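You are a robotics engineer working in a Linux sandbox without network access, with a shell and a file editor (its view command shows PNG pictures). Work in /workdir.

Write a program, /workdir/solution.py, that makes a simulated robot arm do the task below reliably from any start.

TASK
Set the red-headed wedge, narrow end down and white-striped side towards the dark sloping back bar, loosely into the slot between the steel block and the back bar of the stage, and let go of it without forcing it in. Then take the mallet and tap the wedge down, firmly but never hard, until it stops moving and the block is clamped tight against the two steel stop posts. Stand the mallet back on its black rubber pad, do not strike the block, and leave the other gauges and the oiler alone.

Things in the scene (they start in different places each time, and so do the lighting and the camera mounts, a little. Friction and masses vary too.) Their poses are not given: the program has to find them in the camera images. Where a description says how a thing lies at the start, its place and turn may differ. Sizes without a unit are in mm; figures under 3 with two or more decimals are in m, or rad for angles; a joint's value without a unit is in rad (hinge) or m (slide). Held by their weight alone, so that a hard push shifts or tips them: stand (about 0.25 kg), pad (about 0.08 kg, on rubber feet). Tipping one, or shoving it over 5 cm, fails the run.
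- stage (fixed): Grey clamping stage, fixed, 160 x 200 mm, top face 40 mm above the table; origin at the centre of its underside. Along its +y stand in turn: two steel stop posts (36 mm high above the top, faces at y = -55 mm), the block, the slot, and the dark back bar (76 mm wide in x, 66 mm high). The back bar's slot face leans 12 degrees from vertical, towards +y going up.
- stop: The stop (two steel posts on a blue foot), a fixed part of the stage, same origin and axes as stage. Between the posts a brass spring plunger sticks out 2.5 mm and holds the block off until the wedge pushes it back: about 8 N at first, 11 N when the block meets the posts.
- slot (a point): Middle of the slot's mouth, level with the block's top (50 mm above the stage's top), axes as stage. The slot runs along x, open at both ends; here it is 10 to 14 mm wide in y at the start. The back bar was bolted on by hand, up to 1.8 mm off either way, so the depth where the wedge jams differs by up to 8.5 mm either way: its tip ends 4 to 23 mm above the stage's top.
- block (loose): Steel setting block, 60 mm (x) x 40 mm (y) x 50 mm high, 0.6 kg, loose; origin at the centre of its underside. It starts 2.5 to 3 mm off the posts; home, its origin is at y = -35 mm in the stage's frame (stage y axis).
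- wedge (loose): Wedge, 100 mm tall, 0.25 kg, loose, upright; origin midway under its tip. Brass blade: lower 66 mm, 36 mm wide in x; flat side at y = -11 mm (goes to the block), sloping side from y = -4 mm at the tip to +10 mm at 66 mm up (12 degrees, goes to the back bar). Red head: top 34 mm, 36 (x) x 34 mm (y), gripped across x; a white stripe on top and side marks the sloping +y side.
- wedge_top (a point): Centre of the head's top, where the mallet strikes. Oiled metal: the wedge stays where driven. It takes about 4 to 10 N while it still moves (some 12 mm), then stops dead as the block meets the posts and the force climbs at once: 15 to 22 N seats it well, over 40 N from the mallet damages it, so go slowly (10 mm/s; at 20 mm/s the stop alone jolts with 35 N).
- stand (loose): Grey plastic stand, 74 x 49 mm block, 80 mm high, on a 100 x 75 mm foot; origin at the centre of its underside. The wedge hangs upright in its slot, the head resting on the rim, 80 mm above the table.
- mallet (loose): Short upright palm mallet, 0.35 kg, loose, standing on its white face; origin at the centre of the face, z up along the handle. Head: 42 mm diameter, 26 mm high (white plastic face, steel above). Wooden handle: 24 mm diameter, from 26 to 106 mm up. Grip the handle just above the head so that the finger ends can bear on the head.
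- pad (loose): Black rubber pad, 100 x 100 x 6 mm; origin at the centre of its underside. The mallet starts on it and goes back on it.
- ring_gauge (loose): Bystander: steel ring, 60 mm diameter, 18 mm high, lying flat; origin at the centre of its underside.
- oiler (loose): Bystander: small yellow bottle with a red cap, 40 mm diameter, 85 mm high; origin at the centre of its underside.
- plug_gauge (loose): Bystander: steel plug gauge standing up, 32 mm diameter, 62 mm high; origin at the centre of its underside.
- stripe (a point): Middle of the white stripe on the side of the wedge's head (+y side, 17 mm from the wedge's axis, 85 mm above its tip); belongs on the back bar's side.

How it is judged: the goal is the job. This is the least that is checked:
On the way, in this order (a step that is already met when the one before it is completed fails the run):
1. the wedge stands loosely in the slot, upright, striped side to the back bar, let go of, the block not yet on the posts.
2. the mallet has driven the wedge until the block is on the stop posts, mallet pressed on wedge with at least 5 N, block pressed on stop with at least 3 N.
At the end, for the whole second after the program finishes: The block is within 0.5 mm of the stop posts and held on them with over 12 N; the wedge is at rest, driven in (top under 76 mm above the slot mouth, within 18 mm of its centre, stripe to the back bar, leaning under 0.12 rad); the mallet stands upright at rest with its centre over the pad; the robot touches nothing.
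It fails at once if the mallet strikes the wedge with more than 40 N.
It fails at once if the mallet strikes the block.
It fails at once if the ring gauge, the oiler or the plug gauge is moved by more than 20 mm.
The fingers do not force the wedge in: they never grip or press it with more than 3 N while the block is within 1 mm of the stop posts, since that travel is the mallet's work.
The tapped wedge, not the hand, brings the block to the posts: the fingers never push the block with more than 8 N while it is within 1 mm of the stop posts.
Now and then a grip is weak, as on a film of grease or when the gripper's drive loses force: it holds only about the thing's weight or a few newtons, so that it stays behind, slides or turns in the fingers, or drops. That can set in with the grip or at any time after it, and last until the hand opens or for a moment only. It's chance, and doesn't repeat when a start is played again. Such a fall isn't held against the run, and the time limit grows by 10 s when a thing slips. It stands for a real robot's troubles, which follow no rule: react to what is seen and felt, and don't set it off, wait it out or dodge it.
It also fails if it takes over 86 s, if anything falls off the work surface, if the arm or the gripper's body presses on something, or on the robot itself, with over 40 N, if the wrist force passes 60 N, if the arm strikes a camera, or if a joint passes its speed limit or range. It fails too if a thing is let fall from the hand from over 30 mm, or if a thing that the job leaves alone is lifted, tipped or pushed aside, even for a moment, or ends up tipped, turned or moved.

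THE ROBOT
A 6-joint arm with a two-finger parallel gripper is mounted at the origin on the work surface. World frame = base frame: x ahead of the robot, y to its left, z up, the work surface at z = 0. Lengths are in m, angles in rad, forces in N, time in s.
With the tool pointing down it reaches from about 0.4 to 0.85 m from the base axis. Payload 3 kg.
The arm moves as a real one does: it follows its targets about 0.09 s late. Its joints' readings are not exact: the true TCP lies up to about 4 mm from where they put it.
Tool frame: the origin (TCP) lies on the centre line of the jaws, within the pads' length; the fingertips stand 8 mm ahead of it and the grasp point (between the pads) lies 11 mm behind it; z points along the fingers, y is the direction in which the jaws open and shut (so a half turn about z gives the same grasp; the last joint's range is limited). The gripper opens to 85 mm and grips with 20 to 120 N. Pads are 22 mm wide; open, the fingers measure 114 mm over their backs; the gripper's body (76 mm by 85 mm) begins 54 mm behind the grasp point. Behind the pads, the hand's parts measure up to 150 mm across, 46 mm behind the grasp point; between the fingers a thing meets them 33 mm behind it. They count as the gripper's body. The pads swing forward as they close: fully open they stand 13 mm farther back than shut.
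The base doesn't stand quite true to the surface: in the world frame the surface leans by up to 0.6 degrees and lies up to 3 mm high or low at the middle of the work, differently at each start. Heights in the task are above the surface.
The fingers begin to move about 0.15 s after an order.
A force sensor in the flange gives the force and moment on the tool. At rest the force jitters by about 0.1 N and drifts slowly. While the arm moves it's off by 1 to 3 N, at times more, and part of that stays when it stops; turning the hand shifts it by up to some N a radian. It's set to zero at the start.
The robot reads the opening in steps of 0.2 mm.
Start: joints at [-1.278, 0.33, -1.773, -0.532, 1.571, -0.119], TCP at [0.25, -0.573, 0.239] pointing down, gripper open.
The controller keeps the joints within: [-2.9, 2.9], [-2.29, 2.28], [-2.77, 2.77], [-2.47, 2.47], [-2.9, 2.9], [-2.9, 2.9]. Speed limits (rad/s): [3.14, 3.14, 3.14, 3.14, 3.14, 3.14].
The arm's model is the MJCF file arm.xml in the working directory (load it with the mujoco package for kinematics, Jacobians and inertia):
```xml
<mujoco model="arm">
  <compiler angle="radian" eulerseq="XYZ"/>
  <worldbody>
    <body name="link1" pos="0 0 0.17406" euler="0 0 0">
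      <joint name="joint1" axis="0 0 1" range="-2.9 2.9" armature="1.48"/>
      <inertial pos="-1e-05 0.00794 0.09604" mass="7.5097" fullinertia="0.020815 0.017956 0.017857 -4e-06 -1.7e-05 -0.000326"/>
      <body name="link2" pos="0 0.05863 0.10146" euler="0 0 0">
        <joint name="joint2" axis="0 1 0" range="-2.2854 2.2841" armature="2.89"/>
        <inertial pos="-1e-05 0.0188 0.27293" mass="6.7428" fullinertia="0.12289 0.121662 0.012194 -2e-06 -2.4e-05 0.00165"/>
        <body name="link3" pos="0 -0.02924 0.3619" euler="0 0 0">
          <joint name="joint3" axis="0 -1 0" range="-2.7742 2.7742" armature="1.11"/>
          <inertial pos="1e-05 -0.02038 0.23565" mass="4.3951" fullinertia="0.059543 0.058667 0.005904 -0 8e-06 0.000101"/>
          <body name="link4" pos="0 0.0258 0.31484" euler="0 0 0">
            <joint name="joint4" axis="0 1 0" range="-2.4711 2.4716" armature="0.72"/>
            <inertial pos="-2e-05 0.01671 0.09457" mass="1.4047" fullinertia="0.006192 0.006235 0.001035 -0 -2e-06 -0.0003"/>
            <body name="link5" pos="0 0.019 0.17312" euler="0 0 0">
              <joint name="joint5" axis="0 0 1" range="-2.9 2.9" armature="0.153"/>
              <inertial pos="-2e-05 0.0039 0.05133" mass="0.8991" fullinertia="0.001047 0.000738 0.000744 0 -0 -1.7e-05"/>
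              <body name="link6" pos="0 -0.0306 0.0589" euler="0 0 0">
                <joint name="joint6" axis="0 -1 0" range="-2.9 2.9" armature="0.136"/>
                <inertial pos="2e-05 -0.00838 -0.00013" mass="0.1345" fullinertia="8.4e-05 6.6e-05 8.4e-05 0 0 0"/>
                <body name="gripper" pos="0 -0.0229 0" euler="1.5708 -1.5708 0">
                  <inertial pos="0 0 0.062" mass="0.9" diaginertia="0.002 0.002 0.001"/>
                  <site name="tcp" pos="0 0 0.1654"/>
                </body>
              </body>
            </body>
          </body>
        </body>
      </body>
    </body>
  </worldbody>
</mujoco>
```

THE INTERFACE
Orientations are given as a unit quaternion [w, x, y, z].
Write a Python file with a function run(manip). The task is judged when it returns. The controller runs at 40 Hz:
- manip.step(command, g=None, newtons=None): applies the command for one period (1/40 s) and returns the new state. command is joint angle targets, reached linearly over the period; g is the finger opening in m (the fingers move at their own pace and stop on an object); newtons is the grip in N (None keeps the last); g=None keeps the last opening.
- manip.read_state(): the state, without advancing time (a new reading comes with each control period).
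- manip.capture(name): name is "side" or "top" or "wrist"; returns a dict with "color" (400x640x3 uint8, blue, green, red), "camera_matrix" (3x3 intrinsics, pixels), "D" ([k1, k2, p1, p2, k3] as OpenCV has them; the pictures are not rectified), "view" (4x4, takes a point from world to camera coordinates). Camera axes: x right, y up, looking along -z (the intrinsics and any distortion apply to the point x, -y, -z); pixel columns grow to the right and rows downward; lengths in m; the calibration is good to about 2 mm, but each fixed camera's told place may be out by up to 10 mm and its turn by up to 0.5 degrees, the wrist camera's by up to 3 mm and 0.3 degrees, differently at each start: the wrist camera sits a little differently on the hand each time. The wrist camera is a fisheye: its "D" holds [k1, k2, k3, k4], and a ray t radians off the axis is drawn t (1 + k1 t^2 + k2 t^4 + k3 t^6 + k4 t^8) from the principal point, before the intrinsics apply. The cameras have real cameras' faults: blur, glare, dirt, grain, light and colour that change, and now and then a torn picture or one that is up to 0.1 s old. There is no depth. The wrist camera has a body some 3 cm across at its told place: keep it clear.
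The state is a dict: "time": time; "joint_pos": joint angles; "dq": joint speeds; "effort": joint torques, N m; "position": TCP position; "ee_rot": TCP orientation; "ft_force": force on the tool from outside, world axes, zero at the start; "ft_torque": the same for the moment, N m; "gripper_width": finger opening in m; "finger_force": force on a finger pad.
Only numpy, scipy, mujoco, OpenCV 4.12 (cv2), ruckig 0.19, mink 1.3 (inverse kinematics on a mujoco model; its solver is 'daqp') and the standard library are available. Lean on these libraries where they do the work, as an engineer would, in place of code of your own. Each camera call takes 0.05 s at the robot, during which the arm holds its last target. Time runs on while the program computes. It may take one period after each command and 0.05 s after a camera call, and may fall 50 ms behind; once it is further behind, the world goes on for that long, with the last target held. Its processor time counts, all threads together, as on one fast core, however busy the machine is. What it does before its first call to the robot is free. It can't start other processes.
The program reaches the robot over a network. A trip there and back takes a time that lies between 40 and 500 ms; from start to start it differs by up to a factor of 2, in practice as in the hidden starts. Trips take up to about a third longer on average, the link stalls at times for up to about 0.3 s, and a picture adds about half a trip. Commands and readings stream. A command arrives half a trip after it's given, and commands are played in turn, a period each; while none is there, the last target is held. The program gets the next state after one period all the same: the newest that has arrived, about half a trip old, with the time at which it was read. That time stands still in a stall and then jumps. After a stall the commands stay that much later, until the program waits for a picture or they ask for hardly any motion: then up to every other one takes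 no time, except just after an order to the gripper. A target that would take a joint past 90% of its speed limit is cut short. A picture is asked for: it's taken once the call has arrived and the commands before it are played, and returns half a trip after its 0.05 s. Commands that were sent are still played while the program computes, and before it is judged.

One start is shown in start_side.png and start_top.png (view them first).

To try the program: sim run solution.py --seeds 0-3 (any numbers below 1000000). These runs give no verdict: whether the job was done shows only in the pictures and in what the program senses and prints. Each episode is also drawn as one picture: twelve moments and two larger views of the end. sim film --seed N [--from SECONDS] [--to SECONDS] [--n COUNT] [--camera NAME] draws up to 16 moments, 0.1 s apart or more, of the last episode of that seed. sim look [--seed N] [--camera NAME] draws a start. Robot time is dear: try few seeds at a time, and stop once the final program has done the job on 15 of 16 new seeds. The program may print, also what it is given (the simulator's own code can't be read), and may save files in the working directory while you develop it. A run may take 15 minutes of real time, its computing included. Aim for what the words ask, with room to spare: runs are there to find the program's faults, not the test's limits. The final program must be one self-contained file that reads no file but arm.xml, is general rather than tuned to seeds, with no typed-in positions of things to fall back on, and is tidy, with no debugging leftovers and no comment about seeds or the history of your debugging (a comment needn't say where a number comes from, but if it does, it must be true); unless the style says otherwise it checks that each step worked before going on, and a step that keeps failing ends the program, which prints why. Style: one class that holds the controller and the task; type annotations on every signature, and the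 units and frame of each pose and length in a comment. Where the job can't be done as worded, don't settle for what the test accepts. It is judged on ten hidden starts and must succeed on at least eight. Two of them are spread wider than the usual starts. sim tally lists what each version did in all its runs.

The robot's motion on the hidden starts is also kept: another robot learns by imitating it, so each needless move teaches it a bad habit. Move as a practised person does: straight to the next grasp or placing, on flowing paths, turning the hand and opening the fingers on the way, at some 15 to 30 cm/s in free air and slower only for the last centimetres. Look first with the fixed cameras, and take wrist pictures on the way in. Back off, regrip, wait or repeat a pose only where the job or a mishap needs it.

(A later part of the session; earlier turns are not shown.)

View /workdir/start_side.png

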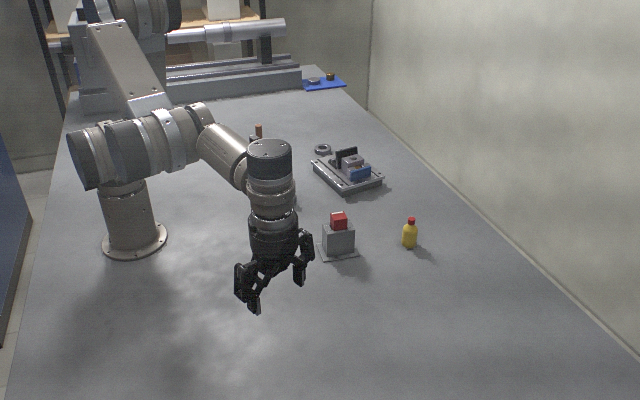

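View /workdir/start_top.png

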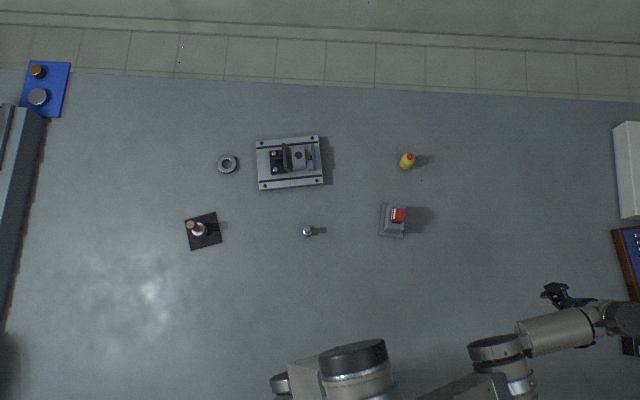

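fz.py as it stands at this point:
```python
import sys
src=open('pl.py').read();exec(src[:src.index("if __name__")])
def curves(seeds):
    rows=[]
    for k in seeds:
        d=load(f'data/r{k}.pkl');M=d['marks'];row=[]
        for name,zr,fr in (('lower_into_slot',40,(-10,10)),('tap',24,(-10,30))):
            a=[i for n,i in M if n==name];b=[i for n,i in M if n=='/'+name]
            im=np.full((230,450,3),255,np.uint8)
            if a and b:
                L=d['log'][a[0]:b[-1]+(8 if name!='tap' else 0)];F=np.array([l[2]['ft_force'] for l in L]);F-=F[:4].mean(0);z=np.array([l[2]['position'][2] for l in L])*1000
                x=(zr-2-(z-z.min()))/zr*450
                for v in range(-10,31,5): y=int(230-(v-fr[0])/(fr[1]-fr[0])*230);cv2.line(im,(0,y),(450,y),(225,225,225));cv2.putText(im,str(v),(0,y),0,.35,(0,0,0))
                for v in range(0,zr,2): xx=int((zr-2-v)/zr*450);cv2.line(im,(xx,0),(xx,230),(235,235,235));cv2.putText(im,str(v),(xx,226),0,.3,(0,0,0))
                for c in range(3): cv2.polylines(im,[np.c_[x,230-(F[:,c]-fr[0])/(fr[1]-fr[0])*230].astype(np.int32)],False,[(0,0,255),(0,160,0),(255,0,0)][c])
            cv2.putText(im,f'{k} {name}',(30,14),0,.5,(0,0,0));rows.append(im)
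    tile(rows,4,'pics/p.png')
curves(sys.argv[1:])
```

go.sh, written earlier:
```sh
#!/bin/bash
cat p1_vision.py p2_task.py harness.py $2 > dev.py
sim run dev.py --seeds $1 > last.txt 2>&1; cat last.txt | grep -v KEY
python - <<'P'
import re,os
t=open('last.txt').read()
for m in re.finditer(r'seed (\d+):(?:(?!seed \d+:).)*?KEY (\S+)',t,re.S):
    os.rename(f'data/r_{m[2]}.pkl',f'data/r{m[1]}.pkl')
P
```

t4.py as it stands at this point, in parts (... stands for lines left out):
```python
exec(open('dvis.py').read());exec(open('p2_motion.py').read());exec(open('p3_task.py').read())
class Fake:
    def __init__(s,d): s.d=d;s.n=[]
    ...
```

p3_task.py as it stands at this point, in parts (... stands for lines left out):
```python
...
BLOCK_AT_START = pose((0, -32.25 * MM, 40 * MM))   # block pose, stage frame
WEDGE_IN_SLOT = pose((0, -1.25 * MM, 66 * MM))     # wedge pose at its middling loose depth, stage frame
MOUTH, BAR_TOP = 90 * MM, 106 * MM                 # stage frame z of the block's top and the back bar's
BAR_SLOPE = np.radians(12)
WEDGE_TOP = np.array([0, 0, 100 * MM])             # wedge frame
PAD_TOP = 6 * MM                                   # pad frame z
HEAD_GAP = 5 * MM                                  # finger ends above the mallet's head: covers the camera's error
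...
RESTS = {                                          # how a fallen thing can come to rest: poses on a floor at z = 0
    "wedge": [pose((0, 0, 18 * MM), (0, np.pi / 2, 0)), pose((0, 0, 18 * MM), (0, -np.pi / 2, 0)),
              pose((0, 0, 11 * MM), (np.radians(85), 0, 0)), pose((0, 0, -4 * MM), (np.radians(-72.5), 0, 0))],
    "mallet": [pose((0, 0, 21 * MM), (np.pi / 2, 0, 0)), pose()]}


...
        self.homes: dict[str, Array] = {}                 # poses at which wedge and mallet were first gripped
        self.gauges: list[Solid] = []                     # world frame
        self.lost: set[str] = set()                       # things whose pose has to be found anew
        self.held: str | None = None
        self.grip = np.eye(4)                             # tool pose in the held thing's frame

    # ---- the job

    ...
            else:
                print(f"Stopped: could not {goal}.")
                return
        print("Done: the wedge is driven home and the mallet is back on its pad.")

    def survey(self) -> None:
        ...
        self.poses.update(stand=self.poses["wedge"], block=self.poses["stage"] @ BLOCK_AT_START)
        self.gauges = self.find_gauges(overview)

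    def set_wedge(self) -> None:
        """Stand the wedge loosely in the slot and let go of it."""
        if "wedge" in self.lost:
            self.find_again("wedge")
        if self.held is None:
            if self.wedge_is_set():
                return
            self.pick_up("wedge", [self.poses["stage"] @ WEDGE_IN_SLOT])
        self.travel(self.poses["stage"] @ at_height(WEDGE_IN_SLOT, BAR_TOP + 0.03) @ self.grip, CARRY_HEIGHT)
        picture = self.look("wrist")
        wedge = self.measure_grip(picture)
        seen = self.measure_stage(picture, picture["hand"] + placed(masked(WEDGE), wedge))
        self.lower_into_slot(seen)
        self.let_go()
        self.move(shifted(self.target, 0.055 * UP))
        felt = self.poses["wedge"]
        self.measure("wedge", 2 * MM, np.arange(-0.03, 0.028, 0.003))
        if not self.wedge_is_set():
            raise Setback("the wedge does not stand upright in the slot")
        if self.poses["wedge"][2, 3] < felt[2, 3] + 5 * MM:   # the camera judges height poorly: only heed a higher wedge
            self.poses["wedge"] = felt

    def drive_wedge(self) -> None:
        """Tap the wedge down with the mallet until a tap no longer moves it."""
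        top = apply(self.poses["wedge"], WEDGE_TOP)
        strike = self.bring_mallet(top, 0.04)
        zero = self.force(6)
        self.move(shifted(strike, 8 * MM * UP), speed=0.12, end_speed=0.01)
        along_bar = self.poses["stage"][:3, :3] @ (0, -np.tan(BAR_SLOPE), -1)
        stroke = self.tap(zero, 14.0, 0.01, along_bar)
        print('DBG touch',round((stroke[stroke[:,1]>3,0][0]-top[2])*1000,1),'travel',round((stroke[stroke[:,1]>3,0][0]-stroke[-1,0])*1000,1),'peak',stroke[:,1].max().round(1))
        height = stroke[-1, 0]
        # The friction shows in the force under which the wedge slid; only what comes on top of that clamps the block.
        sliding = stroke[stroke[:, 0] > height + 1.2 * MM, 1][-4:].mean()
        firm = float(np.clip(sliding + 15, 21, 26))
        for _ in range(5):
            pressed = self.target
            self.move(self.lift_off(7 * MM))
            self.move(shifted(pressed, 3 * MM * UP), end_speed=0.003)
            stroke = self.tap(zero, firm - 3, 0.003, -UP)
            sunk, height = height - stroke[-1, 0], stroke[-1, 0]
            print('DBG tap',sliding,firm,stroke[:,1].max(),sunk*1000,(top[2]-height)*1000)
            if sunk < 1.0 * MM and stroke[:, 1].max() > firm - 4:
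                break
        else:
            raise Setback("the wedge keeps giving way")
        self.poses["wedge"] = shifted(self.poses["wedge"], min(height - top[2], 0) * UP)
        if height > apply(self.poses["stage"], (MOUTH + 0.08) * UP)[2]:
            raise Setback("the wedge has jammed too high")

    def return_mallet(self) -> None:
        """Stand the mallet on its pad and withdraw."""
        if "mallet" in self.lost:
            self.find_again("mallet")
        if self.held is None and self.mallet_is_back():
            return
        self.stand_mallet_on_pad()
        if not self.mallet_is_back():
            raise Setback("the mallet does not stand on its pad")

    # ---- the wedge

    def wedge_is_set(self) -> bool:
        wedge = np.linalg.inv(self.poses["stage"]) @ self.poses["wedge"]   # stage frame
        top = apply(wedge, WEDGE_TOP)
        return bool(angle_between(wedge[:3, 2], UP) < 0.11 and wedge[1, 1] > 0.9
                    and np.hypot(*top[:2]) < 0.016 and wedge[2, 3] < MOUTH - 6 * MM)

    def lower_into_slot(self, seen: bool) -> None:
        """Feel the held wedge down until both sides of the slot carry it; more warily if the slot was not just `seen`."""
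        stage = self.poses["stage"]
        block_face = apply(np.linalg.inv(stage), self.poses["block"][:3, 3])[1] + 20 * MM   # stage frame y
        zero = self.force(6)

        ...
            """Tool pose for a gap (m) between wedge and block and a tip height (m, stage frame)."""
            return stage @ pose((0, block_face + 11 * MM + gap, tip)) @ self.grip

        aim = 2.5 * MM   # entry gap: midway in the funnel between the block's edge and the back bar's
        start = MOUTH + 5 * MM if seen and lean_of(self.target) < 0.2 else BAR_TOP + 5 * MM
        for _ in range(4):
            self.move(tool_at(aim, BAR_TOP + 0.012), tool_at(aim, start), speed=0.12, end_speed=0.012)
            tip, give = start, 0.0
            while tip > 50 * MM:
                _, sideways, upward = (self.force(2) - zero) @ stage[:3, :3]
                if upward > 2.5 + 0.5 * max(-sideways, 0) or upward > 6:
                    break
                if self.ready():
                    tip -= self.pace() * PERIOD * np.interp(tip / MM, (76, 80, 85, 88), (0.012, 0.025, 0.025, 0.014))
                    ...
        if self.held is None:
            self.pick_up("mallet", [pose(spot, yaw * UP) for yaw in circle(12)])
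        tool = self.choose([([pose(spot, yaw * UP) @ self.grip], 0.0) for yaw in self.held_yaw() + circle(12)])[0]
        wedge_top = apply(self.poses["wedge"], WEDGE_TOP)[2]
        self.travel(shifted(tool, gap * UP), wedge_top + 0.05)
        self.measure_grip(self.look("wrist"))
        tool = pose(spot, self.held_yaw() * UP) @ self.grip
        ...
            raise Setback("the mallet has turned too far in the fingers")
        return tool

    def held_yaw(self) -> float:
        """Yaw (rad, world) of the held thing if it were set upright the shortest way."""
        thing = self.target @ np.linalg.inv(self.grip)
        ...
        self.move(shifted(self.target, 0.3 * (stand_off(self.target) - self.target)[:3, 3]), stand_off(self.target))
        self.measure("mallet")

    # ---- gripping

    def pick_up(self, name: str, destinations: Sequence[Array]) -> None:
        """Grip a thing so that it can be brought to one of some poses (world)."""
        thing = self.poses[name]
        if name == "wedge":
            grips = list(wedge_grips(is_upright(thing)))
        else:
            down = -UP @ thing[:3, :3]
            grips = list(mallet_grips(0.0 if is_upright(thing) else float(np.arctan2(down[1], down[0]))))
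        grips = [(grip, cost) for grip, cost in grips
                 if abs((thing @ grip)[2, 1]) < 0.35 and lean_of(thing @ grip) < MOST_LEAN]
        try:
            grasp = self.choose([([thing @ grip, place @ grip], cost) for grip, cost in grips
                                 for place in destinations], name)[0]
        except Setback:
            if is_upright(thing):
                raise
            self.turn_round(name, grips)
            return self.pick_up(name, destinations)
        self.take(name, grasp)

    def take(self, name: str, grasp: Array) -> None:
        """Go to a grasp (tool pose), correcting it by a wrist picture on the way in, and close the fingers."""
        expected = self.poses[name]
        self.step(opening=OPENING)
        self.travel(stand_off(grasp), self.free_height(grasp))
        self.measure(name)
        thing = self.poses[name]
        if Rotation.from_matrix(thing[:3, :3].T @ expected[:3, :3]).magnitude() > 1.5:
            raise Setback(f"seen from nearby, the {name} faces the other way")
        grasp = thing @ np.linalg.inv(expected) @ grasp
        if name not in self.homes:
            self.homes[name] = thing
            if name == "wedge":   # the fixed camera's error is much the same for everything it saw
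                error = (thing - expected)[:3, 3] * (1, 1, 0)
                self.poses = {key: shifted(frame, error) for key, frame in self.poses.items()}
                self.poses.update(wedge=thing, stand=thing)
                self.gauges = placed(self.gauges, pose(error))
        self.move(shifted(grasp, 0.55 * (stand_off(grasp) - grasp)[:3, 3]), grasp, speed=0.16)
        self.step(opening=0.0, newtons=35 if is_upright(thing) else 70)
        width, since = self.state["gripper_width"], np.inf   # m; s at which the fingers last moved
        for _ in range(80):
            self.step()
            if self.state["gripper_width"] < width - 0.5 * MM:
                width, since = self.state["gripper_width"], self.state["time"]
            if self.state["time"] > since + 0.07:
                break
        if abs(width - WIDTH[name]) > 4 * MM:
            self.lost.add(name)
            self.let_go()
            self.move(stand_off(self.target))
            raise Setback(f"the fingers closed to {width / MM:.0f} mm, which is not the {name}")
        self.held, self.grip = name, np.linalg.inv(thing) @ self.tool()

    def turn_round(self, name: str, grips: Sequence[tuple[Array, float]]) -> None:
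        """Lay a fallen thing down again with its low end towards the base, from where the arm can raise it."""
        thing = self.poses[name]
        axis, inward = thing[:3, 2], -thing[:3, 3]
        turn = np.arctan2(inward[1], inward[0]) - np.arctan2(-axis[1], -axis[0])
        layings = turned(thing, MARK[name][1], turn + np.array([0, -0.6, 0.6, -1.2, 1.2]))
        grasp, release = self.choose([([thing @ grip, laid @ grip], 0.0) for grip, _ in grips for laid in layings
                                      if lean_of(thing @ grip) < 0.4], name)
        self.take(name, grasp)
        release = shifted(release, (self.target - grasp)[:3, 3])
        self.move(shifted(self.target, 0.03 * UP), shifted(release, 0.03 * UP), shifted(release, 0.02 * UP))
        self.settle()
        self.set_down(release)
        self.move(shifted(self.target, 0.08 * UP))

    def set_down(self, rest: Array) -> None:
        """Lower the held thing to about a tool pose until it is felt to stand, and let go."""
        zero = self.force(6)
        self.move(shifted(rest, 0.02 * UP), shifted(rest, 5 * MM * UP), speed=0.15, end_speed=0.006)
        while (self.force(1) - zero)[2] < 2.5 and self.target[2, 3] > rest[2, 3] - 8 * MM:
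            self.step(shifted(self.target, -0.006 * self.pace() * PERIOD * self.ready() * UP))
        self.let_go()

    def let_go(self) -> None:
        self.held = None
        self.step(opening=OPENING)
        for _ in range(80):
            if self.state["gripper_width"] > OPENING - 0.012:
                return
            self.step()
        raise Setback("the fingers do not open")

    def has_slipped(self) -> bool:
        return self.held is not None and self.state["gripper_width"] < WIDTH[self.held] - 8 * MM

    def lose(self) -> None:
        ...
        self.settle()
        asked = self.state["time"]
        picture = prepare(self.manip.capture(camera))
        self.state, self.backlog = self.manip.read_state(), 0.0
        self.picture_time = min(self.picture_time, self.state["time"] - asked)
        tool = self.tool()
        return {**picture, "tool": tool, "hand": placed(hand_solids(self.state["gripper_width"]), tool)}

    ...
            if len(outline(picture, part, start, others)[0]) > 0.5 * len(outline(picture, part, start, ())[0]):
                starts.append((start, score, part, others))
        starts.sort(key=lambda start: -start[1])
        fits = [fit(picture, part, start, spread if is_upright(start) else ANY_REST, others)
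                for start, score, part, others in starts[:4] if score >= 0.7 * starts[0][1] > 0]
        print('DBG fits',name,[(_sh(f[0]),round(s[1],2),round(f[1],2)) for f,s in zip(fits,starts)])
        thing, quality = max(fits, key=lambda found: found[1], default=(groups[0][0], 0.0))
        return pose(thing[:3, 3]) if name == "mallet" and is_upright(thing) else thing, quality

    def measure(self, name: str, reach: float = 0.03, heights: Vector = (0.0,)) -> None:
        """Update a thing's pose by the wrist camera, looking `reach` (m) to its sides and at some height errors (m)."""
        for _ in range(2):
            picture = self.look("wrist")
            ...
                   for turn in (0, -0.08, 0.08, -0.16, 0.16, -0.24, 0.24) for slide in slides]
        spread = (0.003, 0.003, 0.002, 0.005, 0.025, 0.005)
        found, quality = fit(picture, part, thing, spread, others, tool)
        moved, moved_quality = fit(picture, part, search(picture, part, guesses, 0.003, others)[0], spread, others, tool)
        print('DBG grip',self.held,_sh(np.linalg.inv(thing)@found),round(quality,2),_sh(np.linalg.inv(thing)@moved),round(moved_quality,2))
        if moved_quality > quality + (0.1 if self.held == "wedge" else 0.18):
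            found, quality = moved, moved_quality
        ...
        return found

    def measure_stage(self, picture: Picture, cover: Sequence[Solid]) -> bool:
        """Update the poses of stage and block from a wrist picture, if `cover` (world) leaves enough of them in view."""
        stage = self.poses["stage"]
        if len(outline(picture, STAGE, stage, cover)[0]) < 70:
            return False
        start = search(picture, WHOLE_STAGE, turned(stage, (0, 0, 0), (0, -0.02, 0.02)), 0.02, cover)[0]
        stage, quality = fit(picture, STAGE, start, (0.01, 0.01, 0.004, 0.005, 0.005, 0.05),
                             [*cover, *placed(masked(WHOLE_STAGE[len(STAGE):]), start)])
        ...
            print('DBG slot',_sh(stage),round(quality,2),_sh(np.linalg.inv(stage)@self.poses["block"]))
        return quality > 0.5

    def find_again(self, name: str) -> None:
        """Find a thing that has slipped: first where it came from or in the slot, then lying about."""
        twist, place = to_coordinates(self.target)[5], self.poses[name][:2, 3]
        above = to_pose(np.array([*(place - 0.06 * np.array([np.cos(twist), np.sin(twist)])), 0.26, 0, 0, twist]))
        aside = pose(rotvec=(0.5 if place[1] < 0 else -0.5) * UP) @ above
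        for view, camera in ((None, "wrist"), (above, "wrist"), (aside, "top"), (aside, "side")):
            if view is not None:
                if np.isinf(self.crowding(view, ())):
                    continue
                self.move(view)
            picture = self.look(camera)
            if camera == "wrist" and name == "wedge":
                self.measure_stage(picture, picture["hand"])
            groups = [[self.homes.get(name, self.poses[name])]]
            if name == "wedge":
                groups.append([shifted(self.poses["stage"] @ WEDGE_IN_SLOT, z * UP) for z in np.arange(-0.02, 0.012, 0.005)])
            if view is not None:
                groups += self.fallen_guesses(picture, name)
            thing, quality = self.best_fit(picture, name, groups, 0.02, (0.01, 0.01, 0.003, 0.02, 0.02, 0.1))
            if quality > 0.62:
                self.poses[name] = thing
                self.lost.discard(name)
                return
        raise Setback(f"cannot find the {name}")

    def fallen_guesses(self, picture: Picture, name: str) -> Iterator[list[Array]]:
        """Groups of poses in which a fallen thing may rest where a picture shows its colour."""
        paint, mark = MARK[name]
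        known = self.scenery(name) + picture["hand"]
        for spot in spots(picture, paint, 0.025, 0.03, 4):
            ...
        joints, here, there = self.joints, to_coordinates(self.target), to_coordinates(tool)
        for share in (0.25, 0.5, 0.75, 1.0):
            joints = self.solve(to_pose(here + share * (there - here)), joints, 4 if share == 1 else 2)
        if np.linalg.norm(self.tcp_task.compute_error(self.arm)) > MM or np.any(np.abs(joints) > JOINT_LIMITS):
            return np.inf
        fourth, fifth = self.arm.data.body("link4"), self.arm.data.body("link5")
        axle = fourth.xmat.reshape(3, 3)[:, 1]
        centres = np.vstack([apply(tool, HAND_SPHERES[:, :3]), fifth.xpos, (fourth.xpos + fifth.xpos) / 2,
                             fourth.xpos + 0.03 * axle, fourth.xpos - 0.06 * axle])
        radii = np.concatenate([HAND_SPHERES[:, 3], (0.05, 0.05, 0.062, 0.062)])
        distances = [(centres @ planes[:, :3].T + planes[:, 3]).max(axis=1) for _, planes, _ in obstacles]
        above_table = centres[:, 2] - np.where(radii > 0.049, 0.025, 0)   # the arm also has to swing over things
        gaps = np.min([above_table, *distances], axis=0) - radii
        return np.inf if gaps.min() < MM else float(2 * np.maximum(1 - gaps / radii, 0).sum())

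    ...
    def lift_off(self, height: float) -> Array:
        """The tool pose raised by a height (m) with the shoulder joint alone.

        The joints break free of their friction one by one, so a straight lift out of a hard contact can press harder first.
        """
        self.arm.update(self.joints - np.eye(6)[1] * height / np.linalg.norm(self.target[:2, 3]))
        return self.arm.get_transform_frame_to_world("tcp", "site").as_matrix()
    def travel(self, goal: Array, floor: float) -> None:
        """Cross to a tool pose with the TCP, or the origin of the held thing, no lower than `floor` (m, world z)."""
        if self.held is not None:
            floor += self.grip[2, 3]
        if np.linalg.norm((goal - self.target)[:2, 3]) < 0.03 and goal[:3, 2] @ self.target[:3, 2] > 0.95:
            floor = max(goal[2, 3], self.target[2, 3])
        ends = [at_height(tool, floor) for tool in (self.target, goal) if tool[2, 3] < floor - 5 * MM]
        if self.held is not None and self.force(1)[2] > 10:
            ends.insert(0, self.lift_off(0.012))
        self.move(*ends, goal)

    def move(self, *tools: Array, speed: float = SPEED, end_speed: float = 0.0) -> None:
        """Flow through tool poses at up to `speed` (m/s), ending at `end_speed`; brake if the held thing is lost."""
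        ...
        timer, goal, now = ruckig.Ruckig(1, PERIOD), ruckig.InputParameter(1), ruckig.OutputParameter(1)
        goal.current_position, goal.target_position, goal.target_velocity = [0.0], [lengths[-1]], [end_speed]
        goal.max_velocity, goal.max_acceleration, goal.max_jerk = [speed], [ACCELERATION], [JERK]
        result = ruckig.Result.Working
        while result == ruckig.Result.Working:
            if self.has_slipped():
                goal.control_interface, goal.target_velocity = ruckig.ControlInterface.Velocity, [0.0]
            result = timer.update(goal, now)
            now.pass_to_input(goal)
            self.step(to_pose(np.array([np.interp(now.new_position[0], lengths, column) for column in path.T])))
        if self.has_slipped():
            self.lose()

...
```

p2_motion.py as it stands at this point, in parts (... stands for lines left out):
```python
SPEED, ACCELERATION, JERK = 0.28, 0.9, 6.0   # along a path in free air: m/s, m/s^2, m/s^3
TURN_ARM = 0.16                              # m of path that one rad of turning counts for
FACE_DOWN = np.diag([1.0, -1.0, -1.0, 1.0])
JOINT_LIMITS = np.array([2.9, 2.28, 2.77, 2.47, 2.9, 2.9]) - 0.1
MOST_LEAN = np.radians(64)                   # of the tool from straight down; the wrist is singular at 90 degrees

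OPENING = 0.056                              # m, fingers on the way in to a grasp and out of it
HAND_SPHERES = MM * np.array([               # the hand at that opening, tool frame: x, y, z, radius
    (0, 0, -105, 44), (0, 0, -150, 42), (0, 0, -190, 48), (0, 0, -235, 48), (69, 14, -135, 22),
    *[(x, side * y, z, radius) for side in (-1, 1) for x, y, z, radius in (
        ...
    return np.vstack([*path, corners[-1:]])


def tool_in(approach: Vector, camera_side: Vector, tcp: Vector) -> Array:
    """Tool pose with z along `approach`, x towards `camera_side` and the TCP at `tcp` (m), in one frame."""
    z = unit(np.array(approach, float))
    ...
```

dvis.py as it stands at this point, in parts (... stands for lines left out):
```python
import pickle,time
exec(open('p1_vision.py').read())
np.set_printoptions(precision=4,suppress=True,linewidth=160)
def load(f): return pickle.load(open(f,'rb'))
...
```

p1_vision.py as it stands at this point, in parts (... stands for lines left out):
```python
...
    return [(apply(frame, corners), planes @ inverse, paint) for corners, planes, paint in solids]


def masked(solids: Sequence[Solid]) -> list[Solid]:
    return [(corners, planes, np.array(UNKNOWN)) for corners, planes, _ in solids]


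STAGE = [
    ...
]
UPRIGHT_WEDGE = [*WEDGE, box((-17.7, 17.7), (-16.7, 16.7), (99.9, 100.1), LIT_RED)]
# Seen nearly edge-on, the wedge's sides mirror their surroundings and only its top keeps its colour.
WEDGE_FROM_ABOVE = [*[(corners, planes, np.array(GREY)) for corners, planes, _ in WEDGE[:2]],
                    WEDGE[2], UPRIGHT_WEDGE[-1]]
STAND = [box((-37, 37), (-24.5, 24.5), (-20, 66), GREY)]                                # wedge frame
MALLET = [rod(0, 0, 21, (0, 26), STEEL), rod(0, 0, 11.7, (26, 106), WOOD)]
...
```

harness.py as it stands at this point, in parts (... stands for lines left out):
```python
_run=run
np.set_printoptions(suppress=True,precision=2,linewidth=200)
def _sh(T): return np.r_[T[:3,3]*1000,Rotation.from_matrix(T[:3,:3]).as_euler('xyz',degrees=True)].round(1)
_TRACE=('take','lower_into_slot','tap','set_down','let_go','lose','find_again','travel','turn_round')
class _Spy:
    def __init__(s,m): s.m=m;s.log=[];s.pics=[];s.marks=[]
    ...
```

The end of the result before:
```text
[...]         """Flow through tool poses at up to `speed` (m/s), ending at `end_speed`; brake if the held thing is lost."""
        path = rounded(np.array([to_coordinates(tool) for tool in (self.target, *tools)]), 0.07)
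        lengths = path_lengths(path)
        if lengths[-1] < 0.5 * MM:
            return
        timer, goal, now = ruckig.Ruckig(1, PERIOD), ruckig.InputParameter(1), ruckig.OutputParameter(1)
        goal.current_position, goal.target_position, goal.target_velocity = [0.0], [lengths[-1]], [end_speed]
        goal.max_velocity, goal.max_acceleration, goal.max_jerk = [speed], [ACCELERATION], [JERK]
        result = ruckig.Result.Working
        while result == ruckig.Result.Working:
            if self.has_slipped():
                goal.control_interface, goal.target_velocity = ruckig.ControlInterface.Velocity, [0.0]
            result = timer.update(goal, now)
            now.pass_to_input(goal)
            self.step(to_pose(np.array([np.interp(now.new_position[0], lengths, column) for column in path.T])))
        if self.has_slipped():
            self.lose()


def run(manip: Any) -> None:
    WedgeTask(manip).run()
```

```bash
cd /workdir; python - <<'E'
s=open('p3_task.py').read()
def rep(a,b):
    global s
    assert a in s,a
    s=s.replace(a,b)
def block(a,b,new):
    global s
    i=s.index(a);j=s.index(b,i);s=s[:i]+new+s[j:]
rep("BAR_SLOPE = np.radians(12)\n","BAR_SLOPE = np.radians(12)                         # from vertical\n")
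rep('''"mallet": [pose((0, 0, 21 * MM), (np.pi / 2, 0, 0)), pose()]}''','''"mallet": [pose((0, 0, 23 * MM), (np.radians(95), 0, 0)), pose()]}''')
rep('''        self.held: str | None = None
''','''        self.held: str | None = None
        self.opening = OPENING                            # m, fingers before and after the present grip
''')
rep("maxlen=6)","maxlen=3)");rep("self.force(6)","self.force(3)")
rep('''        print("Done: the wedge is driven home and the mallet is back on its pad.")''','''        print("Done: the wedge is driven home and the mallet is back on its pad.")''')
block("    def set_wedge","    def return_mallet",'''    def set_wedge(self) -> None:
        """Stand the wedge loosely in the slot and let go of it."""
        if "wedge" in self.lost:
            self.find_again("wedge")
        if self.held is None:
            if self.wedge_is_set():
                return
            self.pick_up("wedge", [self.poses["stage"] @ WEDGE_IN_SLOT])
        self.travel(self.poses["stage"] @ at_height(WEDGE_IN_SLOT, BAR_TOP + 0.03) @ self.grip, CARRY_HEIGHT)
        picture = self.look("wrist")
        wedge = self.measure_grip(picture)
        seen = self.measure_stage(picture, picture["hand"] + placed(masked(WEDGE), wedge))
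        self.lower_into_slot(seen)
        self.let_go()
        self.move(shifted(self.target, 0.055 * UP))
        felt = self.poses["wedge"]
        self.measure("wedge", 2 * MM, np.arange(-0.03, 0.028, 0.003))
        if not self.wedge_is_set():
            raise Setback("the wedge does not stand upright in the slot")
        # Touch gives the height better than the camera, unless the wedge was pushed up in the fingers.
        if self.poses["wedge"][2, 3] < felt[2, 3] + 5 * MM:
            self.poses["wedge"] = felt

    def drive_wedge(self) -> None:
        """Tap the wedge down with the mallet until a tap no longer moves it."""
        top = apply(self.poses["wedge"], WEDGE_TOP)   # m, world
        strike = self.bring_mallet(top, 0.04)
        zero = self.force(3)
        self.move(shifted(strike, 8 * MM * UP), speed=0.12, end_speed=0.01)
        along_bar = self.poses["stage"][:3, :3] @ (0, -np.tan(BAR_SLOPE), -1)   # the way the wedge slides
        heights, forces = self.tap(zero, 14.0, 0.01, along_bar)
        height, touch = heights[-1], heights[forces > 3][0]
        # Only what comes on top of the force under which the wedge slid presses the block on the posts.
        sliding = forces[heights > min(height + 1.2 * MM, heights[1])][-4:].mean()
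        firm = float(np.clip(sliding + 15, 21, 25))
        for _ in range(5):
            pressed = self.target
            self.move(self.lift_off(7 * MM))
            self.move(shifted(pressed, 3 * MM * UP), end_speed=0.003)
            heights, forces = self.tap(zero, firm - 3, 0.003, -UP)
            sunk, height = height - heights[-1], heights[-1]
            if sunk < MM:
                break
        else:
            raise Setback("the wedge keeps giving way")
        self.poses["wedge"] = shifted(self.poses["wedge"], np.clip(height - top[2], -0.02, 0) * UP)
        print('DBG touch',round((touch-top[2])*1000,1))
        if height > self.poses["stage"][2, 3] + MOUTH + 0.078:
            raise Setback("the wedge has jammed too high")
        print(f"The wedge slid {(touch - height) / MM:.1f} mm under {sliding:.0f} N; "
              f"the last tap, of {forces.max():.0f} N, moved it {max(sunk, 0) / MM:.1f} mm.")

''')
rep("heights > min(height + 1.2 * MM, heights[1])","heights >= min(height + 1.2 * MM, heights[0])")
block("    def return_mallet","    # ---- the wedge",'''    def return_mallet(self) -> None:
        """Stand the mallet on its pad, about where it stood, and withdraw."""
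        if "mallet" in self.lost:
            self.find_again("mallet")
        if self.held is None and self.mallet_is_back():
            return
        pad = self.poses["pad"]
        home = apply(np.linalg.inv(pad), self.homes["mallet"][:3, 3])   # m, pad frame
        self.set_down(self.bring_mallet(apply(pad, (*np.clip(home[:2], -0.012, 0.012), PAD_TOP)), 0.06))
        self.move(stand_off(self.target))
        self.measure("mallet")
        if not self.mallet_is_back():
            raise Setback("the mallet does not stand on its pad")

''')
rep('''"""Feel the held wedge down until both sides of the slot carry it; more warily if the slot was not just `seen`."""''','''"""Feel the held wedge down until the slot carries it, starting higher if the slot was not just `seen`."""''')
rep('''        aim = 2.5 * MM   # entry gap: midway in the funnel between the block's edge and the back bar's
        start = MOUTH + 5 * MM if seen and lean_of(self.target) < 0.2 else BAR_TOP + 5 * MM
''','''        aim = 2.5 * MM   # gap at the mouth: clear of both the block's edge and the back bar
        start = (MOUTH if seen and lean_of(self.target) < 0.2 else BAR_TOP) + 5 * MM   # tip, stage frame z
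''')
rep('''            tip, give = start, 0.0
''','''            tip, give = start, 0.0   # give: m along stage y, yielded to sideways force
''')
rep('''                if upward > 2.5 + 0.5 * max(-sideways, 0) or upward > 6:
''','''                if upward > min(2.5 + 0.5 * max(-sideways, 0), 6):   # sliding on the back bar alone also lifts
''')
block("        wedge_top = apply(self.poses[\"wedge\"], WEDGE_TOP)[2]\n        self.travel","    def held_yaw",'''        self.travel(shifted(tool, gap * UP), apply(self.poses["wedge"], WEDGE_TOP)[2] + 0.075)
        self.measure_grip(self.look("wrist"))
        return pose(spot, self.held_yaw() * UP) @ self.grip

''')
block("    def tap(","    # ---- gripping",'''    def tap(self, zero: Array, force: float, speed: float, direction: Array) -> tuple[Array, Array]:
        """Lower the mallet along `direction` (world) at `speed` (m/s) until it meets `force` (N above `zero`).

        Returns the heights of its face (m, world z) and the forces (N) from the start until it is at rest.
        """
        lowest = self.poses["stage"][2, 3] + 0.168   # TCP, world z: past the deepest wedge, short of the back bar
        heights, forces = [], []
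        touch, rested = -np.inf, 0   # face height (m, world z) at first contact; periods since the force was met
        while rested < 8:
            heights.append(self.poses["mallet"][2, 3])
            forces.append((self.force(1) - zero)[2])
            if forces[-1] > 2.5:
                touch = max(touch, heights[-1])
            if self.has_slipped():
                self.lose()
            if self.target[2, 3] < lowest:
                self.move(shifted(self.target, 0.05 * UP))
                raise Setback("the mallet finds no resistance")
            if not self.ready():
                self.step()
            elif max(forces) > force:
                rested += 1
                self.step()
            else:
                advance = min(speed, 0.005) if heights[-1] < touch - 4 * MM else speed   # slower towards the stop
                self.step(shifted(self.target, advance * self.pace() * PERIOD * direction))
        return np.array(heights), np.array(forces)

''')
block("    def pick_up","    def set_down",'''    def pick_up(self, name: str, destinations: Sequence[Array]) -> None:
        """Grip a thing so that it can be brought to one of some poses (world)."""
        thing = self.poses[name]
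        if name == "wedge":
            grips = wedge_grips(is_upright(thing))
        else:
            down = -UP @ thing[:3, :3]   # mallet frame
            grips = mallet_grips(0.0 if is_upright(thing) else float(np.arctan2(down[1], down[0])))
        level = [(grip, cost) for grip, cost in grips
                 if abs((thing @ grip)[2, 1]) < 0.35 and lean_of(thing @ grip) < MOST_LEAN]
        options = [([thing @ grip, place @ grip], cost) for grip, cost in level for place in destinations]
        try:
            grasp = self.choose(options, name)[0]
        except Setback:
            if is_upright(thing):
                raise
            self.lay_better(name, [grip for grip, _ in level if lean_of(thing @ grip) < 0.4])
            raise Setback(f"the fallen {name} had to be laid down better first") from None
        self.take(name, grasp)

    def take(self, name: str, grasp: Array) -> None:
        """Go to a grasp (tool pose), correcting it by a wrist picture on the way in, and close the fingers."""
        expected = self.poses[name]
        upright = is_upright(expected)
        self.opening = WIDE_OPENING if name == "wedge" and upright else OPENING
        self.step(opening=self.opening)
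        self.travel(stand_off(grasp), self.free_height(grasp))
        self.measure(name, 0.03 if upright else 0.012)
        thing = self.poses[name]
        if name == "wedge" and name not in self.homes:
            error = (thing - expected)[:3, 3] * (1, 1, 0)   # m, world: the fixed camera's, much the same everywhere
            self.poses = {key: shifted(frame, error) for key, frame in self.poses.items()}
            self.poses.update(wedge=thing, stand=thing)
            self.gauges = placed(self.gauges, pose(error))
        self.homes.setdefault(name, thing)
        if Rotation.from_matrix(thing[:3, :3].T @ expected[:3, :3]).magnitude() > 1.5:
            raise Setback(f"seen from nearby, the {name} faces the other way")
        grasp = thing @ np.linalg.inv(expected) @ grasp
        if not upright and np.isinf(self.crowding(grasp, self.scenery(name) + self.gauges)):
            raise Setback(f"seen from nearby, the {name} leaves no room for this grip")
        self.move(shifted(grasp, 0.55 * (stand_off(grasp) - grasp)[:3, 3]), grasp, speed=0.16)
        width = self.close_fingers(35 if upright else 70)
        if abs(width - WIDTH[name]) > 4 * MM:
            self.lost.add(name)
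            self.let_go()
            self.move(stand_off(self.target))
            raise Setback(f"the fingers closed to {width / MM:.0f} mm, which is not the {name}")
        self.held, self.grip = name, np.linalg.inv(thing) @ self.tool()

    def close_fingers(self, newtons: float) -> float:
        """Close the fingers until they stop; the opening (m) at which they did."""
        self.step(opening=0.0, newtons=newtons)
        width, moved_at = self.state["gripper_width"], np.inf
        for _ in range(80):
            self.step()
            if self.state["gripper_width"] < width - 0.5 * MM:
                width, moved_at = self.state["gripper_width"], self.state["time"]
            if self.state["time"] > moved_at + 0.07:
                break
        return width

    def lay_better(self, name: str, grips: Sequence[Array]) -> None:
        """Lay a fallen thing in the clear with its top end outwards, so that the arm can raise it.

        `grips` are tool poses in the thing's frame that come from above.
        """
        thing, obstacles = self.poses[name], self.scenery(name) + self.gauges
        turn = np.arctan2(thing[1, 3], thing[0, 3]) - np.arctan2(thing[1, 2], thing[0, 2])
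        options = []
        for x, y, extra in itertools.product((0, -0.1, 0.1), (0, -0.1, 0.1), (0, -0.6, 0.6)):
            laid = shifted(turned(thing, MARK[name][1], [turn + extra])[0], (x, y, 0))
            corners = np.vstack([solid[0] for solid in placed(model_of(name, laid), laid)])
            drop = -FLOORS[1] * UP * (corners[:, 2].min() > 0.02)   # it lay on the stage
            room = distances(corners + drop, obstacles).min()
            if room > 0.025 and 0.42 < np.linalg.norm(laid[:2, 3]) < 0.68:
                cost = 5 * np.hypot(x, y) + 2 * abs(extra) + 0.1 / room
                options += [([thing @ grip, shifted(laid, drop) @ grip], cost) for grip in grips]
        grasp, release = self.choose(options, name)
        self.take(name, grasp)
        release = shifted(release, (self.target - grasp)[2, 3] * UP)
        self.travel(shifted(release, 0.03 * UP), CARRY_HEIGHT)
        self.settle()
        self.set_down(release)
        self.move(at_height(self.target, 0.15))
        self.lost.add(name)

''')
rep('''        self.step(opening=OPENING)
        for _ in range(80):
            if self.state["gripper_width"] > OPENING - 0.012:''','''        self.step(opening=self.opening)
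        for _ in range(80):
            if self.state["gripper_width"] > OPENING - 0.012:''')
rep('''            floor += self.grip[2, 3]
''','''            floor += (goal[:3, :3] @ self.grip[:3, :3].T @ self.grip[:3, 3])[2]
''')
rep('''        self.state, self.backlog = self.manip.read_state(), 0.0
''','''        self.state, self.backlog = self.manip.read_state(), 0.0
        self.forces.append(np.array(self.state["ft_force"]))
''')
rep('''        fits = [fit(picture, part, start, spread if is_upright(start) else ANY_REST, others)
''','''        fits = [(*fit(picture, part, start, spread if is_upright(start) else ANY_REST, others), score)
''')
rep("thing, quality = max(fits, key=lambda found: found[1], default=(groups[0][0], 0.0))","thing, quality, _ = max(fits, key=lambda found: found[1] + 2 * found[2], default=(groups[0][0], 0.0, 0.0))")
rep('''        """Update a thing's pose by the wrist camera, looking `reach` (m) to its sides and at some height errors (m)."""''','''        """Update a thing's pose by the wrist camera, within `reach` (m) sideways and at some height errors (m)."""''')
rep('''            if name == "wedge":
                faces = [thing, thing @ pose(rotvec=np.pi * UP)]   # stripe either way
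            else:
                faces = turned(thing, MARK[name][1], [0.0] if is_upright(thing) else [0.0, np.pi])   # head at either end
''','''            if name == "wedge":   # the stripe may be on either side
                faces = [thing, thing @ pose(rotvec=np.pi * UP)]
            else:                 # and a lying mallet's head at either end
                faces = turned(thing, MARK[name][1], [0.0] if is_upright(thing) else [0.0, np.pi])
''')
rep('''        moved, moved_quality = fit(picture, part, search(picture, part, guesses, 0.003, others)[0], spread, others, tool)
''','''        start = search(picture, part, guesses, 0.003, others)[0]
        moved, moved_quality = fit(picture, part, start, spread, others, tool)
''')
rep('''"""Update the poses of stage and block from a wrist picture, if `cover` (world) leaves enough of them in view."""''','''"""Update the poses of stage and block from a wrist picture, unless `cover` (world) hides too much."""''')
rep("(0, -0.02, 0.02)), 0.02, cover)","(0, -0.02, 0.02)), 0.025, cover)")
block("    def find_again","    def fallen_guesses",'''    def find_again(self, name: str) -> None:
        """Find a thing that has slipped: first where it can have stayed behind, then lying about."""
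        twist, place = to_coordinates(self.target)[5], self.poses[name][:2, 3]   # rad; m, world
        behind = place - 0.06 * np.array([np.cos(twist), np.sin(twist)])   # so that the hand does not hide the place
        above = to_pose(np.array([*behind, max(self.target[2, 3] + 0.03, 0.26), 0, 0, twist]))
        aside = pose(rotvec=(0.5 if place[1] < 0 else -0.5) * UP) @ above
        for view, camera in ((None, "wrist"), (above, "wrist"), (aside, "top"), (aside, "side")):
            if view is not None and np.isfinite(self.crowding(view, ())):
                self.move(view)
            picture = self.look(camera)
            groups = [[self.homes.get(name, self.poses[name])]]
            if name == "mallet":
                groups.append([pose(apply(self.poses["wedge"], WEDGE_TOP))])
            else:
                if camera == "wrist":
                    self.measure_stage(picture, picture["hand"])
                in_slot = self.poses["stage"] @ WEDGE_IN_SLOT
                groups.append([shifted(in_slot, z * UP) for z in (0, -0.008, 0.008)])
            if view is not None:
                groups += self.fallen_guesses(picture, name)
            thing, quality = self.best_fit(picture, name, groups, 0.02, (0.01, 0.01, 0.003, 0.02, 0.02, 0.1))
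            if quality > 0.62:
                self.poses[name] = thing
                self.lost.discard(name)
                return
        raise Setback(f"cannot find the {name}")

''')
rep('''        if np.linalg.norm(self.tcp_task.compute_error(self.arm)) > MM or np.any(np.abs(joints) > JOINT_LIMITS):
''','''        if np.linalg.norm(self.tcp_task.compute_error(self.arm)) > MM or np.any(np.abs(joints) > JOINT_LIMITS) \\
                or joints[2] > -LEAST_ELBOW:
''')
rep('''        distances = [(centres @ planes[:, :3].T + planes[:, 3]).max(axis=1) for _, planes, _ in obstacles]
''','')
rep("np.min([above_table, *distances], axis=0) - radii","np.minimum(above_table, distances(centres, obstacles)) - radii")
rep('''        The joints break free of their friction one by one, so a straight lift out of a hard contact can press harder first.
''','''        The joints break free of their friction one by one, so a straight lift can at first press harder.
''')
rep('''        ends = [at_height(tool, floor) for tool in (self.target, goal) if tool[2, 3] < floor - 5 * MM]
        if self.held is not None and self.force(1)[2] > 10:
            ends.insert(0, self.lift_off(0.012))
        self.move(*ends, goal)
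''','''        start, end = (at_height(tool, floor) if tool[2, 3] < floor - 5 * MM else tool for tool in (self.target, goal))
        pressing = self.held is not None and self.force(1)[2] > 10
        self.move(*[self.lift_off(0.012)] * pressing, start, *round_the_base(start, end), end, goal)
''')
rep('''        result = ruckig.Result.Working
''','''        result, limit = ruckig.Result.Working, speed
''')
rep('''            self.step(to_pose(np.array([np.interp(now.new_position[0], lengths, column) for column in path.T])))
''','''            before = self.joints
            self.step(to_pose(np.array([np.interp(now.new_position[0], lengths, column) for column in path.T])))
            haste = np.abs(self.joints - before).max() / PERIOD / JOINT_SPEED
            goal.max_velocity = [np.clip(now.new_velocity[0] / haste, 0.05, speed) if haste > 0.5 else speed]
''')
rep("result, limit = ruckig.Result.Working, speed","result = ruckig.Result.Working")
open('p3_task.py','w').write(s)

s=open('p2_motion.py').read()
rep('''MOST_LEAN =''','''JOINT_SPEED = 1.8                            # rad/s; a path is slowed where it would ask for more
LEAST_ELBOW = 0.6                            # rad of bend; the arm is singular when stretched out
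NEAREST_REACH = 0.4                          # m from the base axis
MOST_LEAN =''')
rep('''HAND_SPHERES = MM * np.array([               # the hand at that opening,''','''WIDE_OPENING = 0.068                         # m, the same for the upright wedge, round which there is room
HAND_SPHERES = MM * np.array([               # the hand at OPENING,''')
rep("JOINT_LIMITS = np.array([2.9, 2.28, 2.77, 2.47, 2.9, 2.9]) - 0.1\n","JOINT_LIMITS = np.array([2.9, 2.28, 2.77, 2.47, 2.9, 2.9]) - 0.1   # rad, either way, less a margin\n")
rep('''def tool_in(''','''def round_the_base(start: Array, end: Array) -> list[Array]:
    """A tool pose to pass through if the straight way between two poses comes too near the base, else none."""
    here, there = to_coordinates(start), to_coordinates(end)
    way = there - here
    share = -(here[:2] @ way[:2]) / (way[:2] @ way[:2] + 1e-9)
    nearest = here + share * way
    if not 0.15 < share < 0.85 or np.linalg.norm(nearest[:2]) > NEAREST_REACH:
        return []
    nearest[:2] = unit(nearest[:2]) * (NEAREST_REACH + 0.015)
    return [to_pose(nearest)]


def tool_in(''')
open('p2_motion.py','w').write(s)
s=open('p1_vision.py').read()
rep('''def masked(solids: Sequence[Solid]) -> list[Solid]:
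    return [(corners, planes, np.array(UNKNOWN)) for corners, planes, _ in solids]
''','''def masked(solids: Sequence[Solid], paint: Vector = UNKNOWN) -> list[Solid]:
    """The same solids painted over."""
    return [(corners, planes, np.array(paint, float)) for corners, planes, _ in solids]


def distances(points: Array, solids: Sequence[Solid]) -> Array:
    """A lower bound on the distance (m) from each point to the nearest solid, all in one frame."""
    each = [(points @ planes[:, :3].T + planes[:, 3]).max(axis=1) for _, planes, _ in solids]
    return np.min([np.full(len(points), np.inf), *each], axis=0)
''')
rep('''[*[(corners, planes, np.array(GREY)) for corners, planes, _ in WEDGE[:2]],
                    WEDGE[2], UPRIGHT_WEDGE[-1]]''','''[*masked(WEDGE[:2], GREY), WEDGE[2], UPRIGHT_WEDGE[-1]]''')
open('p1_vision.py','w').write(s)
E
sed -i "s/'turn_round'/'lay_better'/" harness.py
cat > weak.py <<'E'

# imitates a weak grip during the drive: the fingers loosen on first contact, and close again once lifted clear
_st=WedgeTask.step;_tap=WedgeTask.tap
def _t(self,*a):
    if not hasattr(self,'_w'): self._w=0
    return _tap(self,*a)
def _step(self,target=None,opening=None,newtons=None):
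    w=getattr(self,'_w',None)
    if w==0 and self.state['ft_force'][2]-self.forces[0][2]>2.5: opening=.0255;self._w=1;self._z=self.target[2,3];print('LOOSE')
    if w==1 and self.target[2,3]>self._z+.045: opening=0.;self._w=2
    return _st(self,target,opening,newtons)
WedgeTask.step=_step;WedgeTask.tap=_t
E
cat > flip.py <<'E'

_wg=wedge_grips
def wedge_grips(u): return [(g,c) for g,c in _wg(u) if c!=0]
E
./go.sh 7,13 weak.py | grep -v 'choose\|drawn\|pad'; ./go.sh 14,15 flip.py | grep -v 'drawn\|pad'; python fz.py 7 13 14 15
```

View /workdir/pics/p.png

```text
seed 7: stopped at 3.43 s: the program stopped with an error, or used up its computing time (3.43 s, 0.2 s of it while the program computed)
  peaks (forces smoothed over 0.04 s; joint_speed as a share of its limit): {'wrist_N': 3.27, 'joint_speed': 0.25}
  printed:
    Traceback (most recent call last):
      File "/workdir/dev.py", line 1201, in run
        try: _run(s)
             ~~~~^^^
      File "/workdir/dev.py", line 1175, in run
        WedgeTask(manip).run()
        ~~~~~~~~~~~~~~~~~~~~^^
      File "/workdir/dev.py", line 546, in run
        step()
        ~~~~^^
      File "/workdir/dev.py", line 580, in set_wedge
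        self.travel(self.poses["stage"] @ at_height(WEDGE_IN_SLOT, BAR_TOP + 0.03) @ self.grip, CARRY_HEIGHT)
        ~~~~~~~~~~~^^^^^^^^^^^^^^^^^^^^^^^^^^^^^^^^^^^^^^^^^^^^^^^^^^^^^^^^^^^^^^^^^^^^^^^^^^^^^^^^^^^^^^^^^^
      File "/workdir/dev.py", line 1197, in g
        s.mark(n);r=f(*a,**k);s.mark('/'+n);return r
                    ~^^^^^^^^
      File "/workdir/dev.py", line 1149, in travel
        self.move(*[self.lift_off(0.012)] * pressing, start, *round_the_base(start, end), end, goal)
                   ~~~~~~~~~~~~~~~~~~~~~~~^~~~~~~~~~
    TypeError: can't multiply sequence by non-int of type 'numpy.bool'
    DBG fits wedge [(array([ 353.9, -285. ,   12.6,   -0. ,   -0. ,    1. ]), 0.6, 0.89)]
seed 13: stopped at 5.72 s: the program stopped with an error, or used up its computing time (5.72 s, 0.2 s of it while the program computed)
  peaks (forces smoothed over 0.04 s; joint_speed as a share of its limit): {'wrist_N': 3.46, 'joint_speed': 0.26}
  printed:
    Traceback (most recent call last):
      File "/workdir/dev.py", line 1201, in run
        try: _run(s)
             ~~~~^^^
      File "/workdir/dev.py", line 1175, in run
        WedgeTask(manip).run()
        ~~~~~~~~~~~~~~~~~~~~^^
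      File "/workdir/dev.py", line 546, in run
        step()
        ~~~~^^
      File "/workdir/dev.py", line 580, in set_wedge
        self.travel(self.poses["stage"] @ at_height(WEDGE_IN_SLOT, BAR_TOP + 0.03) @ self.grip, CARRY_HEIGHT)
        ~~~~~~~~~~~^^^^^^^^^^^^^^^^^^^^^^^^^^^^^^^^^^^^^^^^^^^^^^^^^^^^^^^^^^^^^^^^^^^^^^^^^^^^^^^^^^^^^^^^^^
      File "/workdir/dev.py", line 1197, in g
        s.mark(n);r=f(*a,**k);s.mark('/'+n);return r
                    ~^^^^^^^^
      File "/workdir/dev.py", line 1149, in travel
        self.move(*[self.lift_off(0.012)] * pressing, start, *round_the_base(start, end), end, goal)
                   ~~~~~~~~~~~~~~~~~~~~~~~^~~~~~~~~~
    TypeError: can't multiply sequence by non-int of type 'numpy.bool'
    DBG fits wedge [(array([501.1, 332. ,  11.4,  -0. ,   0. ,  -5. ]), 0.56, 0.98), (array([501.1, 331.9,  12.2,   0. ,  -0. , 175.3]), 0.41, 0.72)]
2 run
seed 14: stopped at 4.47 s: the program stopped with an error, or used up its computing time (4.47 s, 0.18 s of it while the program computed)
  peaks (forces smoothed over 0.04 s; joint_speed as a share of its limit): {'wrist_N': 2.3, 'joint_speed': 0.29}
  printed:
    Traceback (most recent call last):
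      File "/workdir/dev.py", line 1201, in run
        try: _run(s)
             ~~~~^^^
      File "/workdir/dev.py", line 1175, in run
        WedgeTask(manip).run()
        ~~~~~~~~~~~~~~~~~~~~^^
      File "/workdir/dev.py", line 546, in run
        step()
        ~~~~^^
      File "/workdir/dev.py", line 580, in set_wedge
        self.travel(self.poses["stage"] @ at_height(WEDGE_IN_SLOT, BAR_TOP + 0.03) @ self.grip, CARRY_HEIGHT)
        ~~~~~~~~~~~^^^^^^^^^^^^^^^^^^^^^^^^^^^^^^^^^^^^^^^^^^^^^^^^^^^^^^^^^^^^^^^^^^^^^^^^^^^^^^^^^^^^^^^^^^
      File "/workdir/dev.py", line 1197, in g
        s.mark(n);r=f(*a,**k);s.mark('/'+n);return r
                    ~^^^^^^^^
      File "/workdir/dev.py", line 1149, in travel
        self.move(*[self.lift_off(0.012)] * pressing, start, *round_the_base(start, end), end, goal)
                   ~~~~~~~~~~~~~~~~~~~~~~~^~~~~~~~~~
    TypeError: can't multiply sequence by non-int of type 'numpy.bool'
    DBG choose 3 2 6.99 [array([-0., -0., 90.]), array([  0.,  -0., 105.])]
    DBG fits wedge [(array([ 531.5, -239.6,   13.4,    0. ,    0. ,   -0.5]), 0.65, 0.96)]
seed 15: stopped at 4.29 s: the program stopped with an error, or used up its computing time (4.29 s, 0.19 s of it while the program computed)
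  peaks (forces smoothed over 0.04 s; joint_speed as a share of its limit): {'wrist_N': 3.69, 'joint_speed': 0.42}
  printed:
    Traceback (most recent call last):
      File "/workdir/dev.py", line 1201, in run
        try: _run(s)
             ~~~~^^^
      File "/workdir/dev.py", line 1175, in run
        WedgeTask(manip).run()
        ~~~~~~~~~~~~~~~~~~~~^^
      File "/workdir/dev.py", line 546, in run
        step()
        ~~~~^^
      File "/workdir/dev.py", line 580, in set_wedge
        self.travel(self.poses["stage"] @ at_height(WEDGE_IN_SLOT, BAR_TOP + 0.03) @ self.grip, CARRY_HEIGHT)
        ~~~~~~~~~~~^^^^^^^^^^^^^^^^^^^^^^^^^^^^^^^^^^^^^^^^^^^^^^^^^^^^^^^^^^^^^^^^^^^^^^^^^^^^^^^^^^^^^^^^^^
      File "/workdir/dev.py", line 1197, in g
        s.mark(n);r=f(*a,**k);s.mark('/'+n);return r
                    ~^^^^^^^^
      File "/workdir/dev.py", line 1149, in travel
        self.move(*[self.lift_off(0.012)] * pressing, start, *round_the_base(start, end), end, goal)
                   ~~~~~~~~~~~~~~~~~~~~~~~^~~~~~~~~~
    TypeError: can't multiply sequence by non-int of type 'numpy.bool'
    DBG choose 3 2 7.76 [array([  0.,   0., 110.]), array([ 0.,  0., 72.])]
    DBG fits wedge [(array([ 439. , -388.3,   12.1,    0. ,    0. ,   17.3]), 0.66, 0.94)]
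2 run
```

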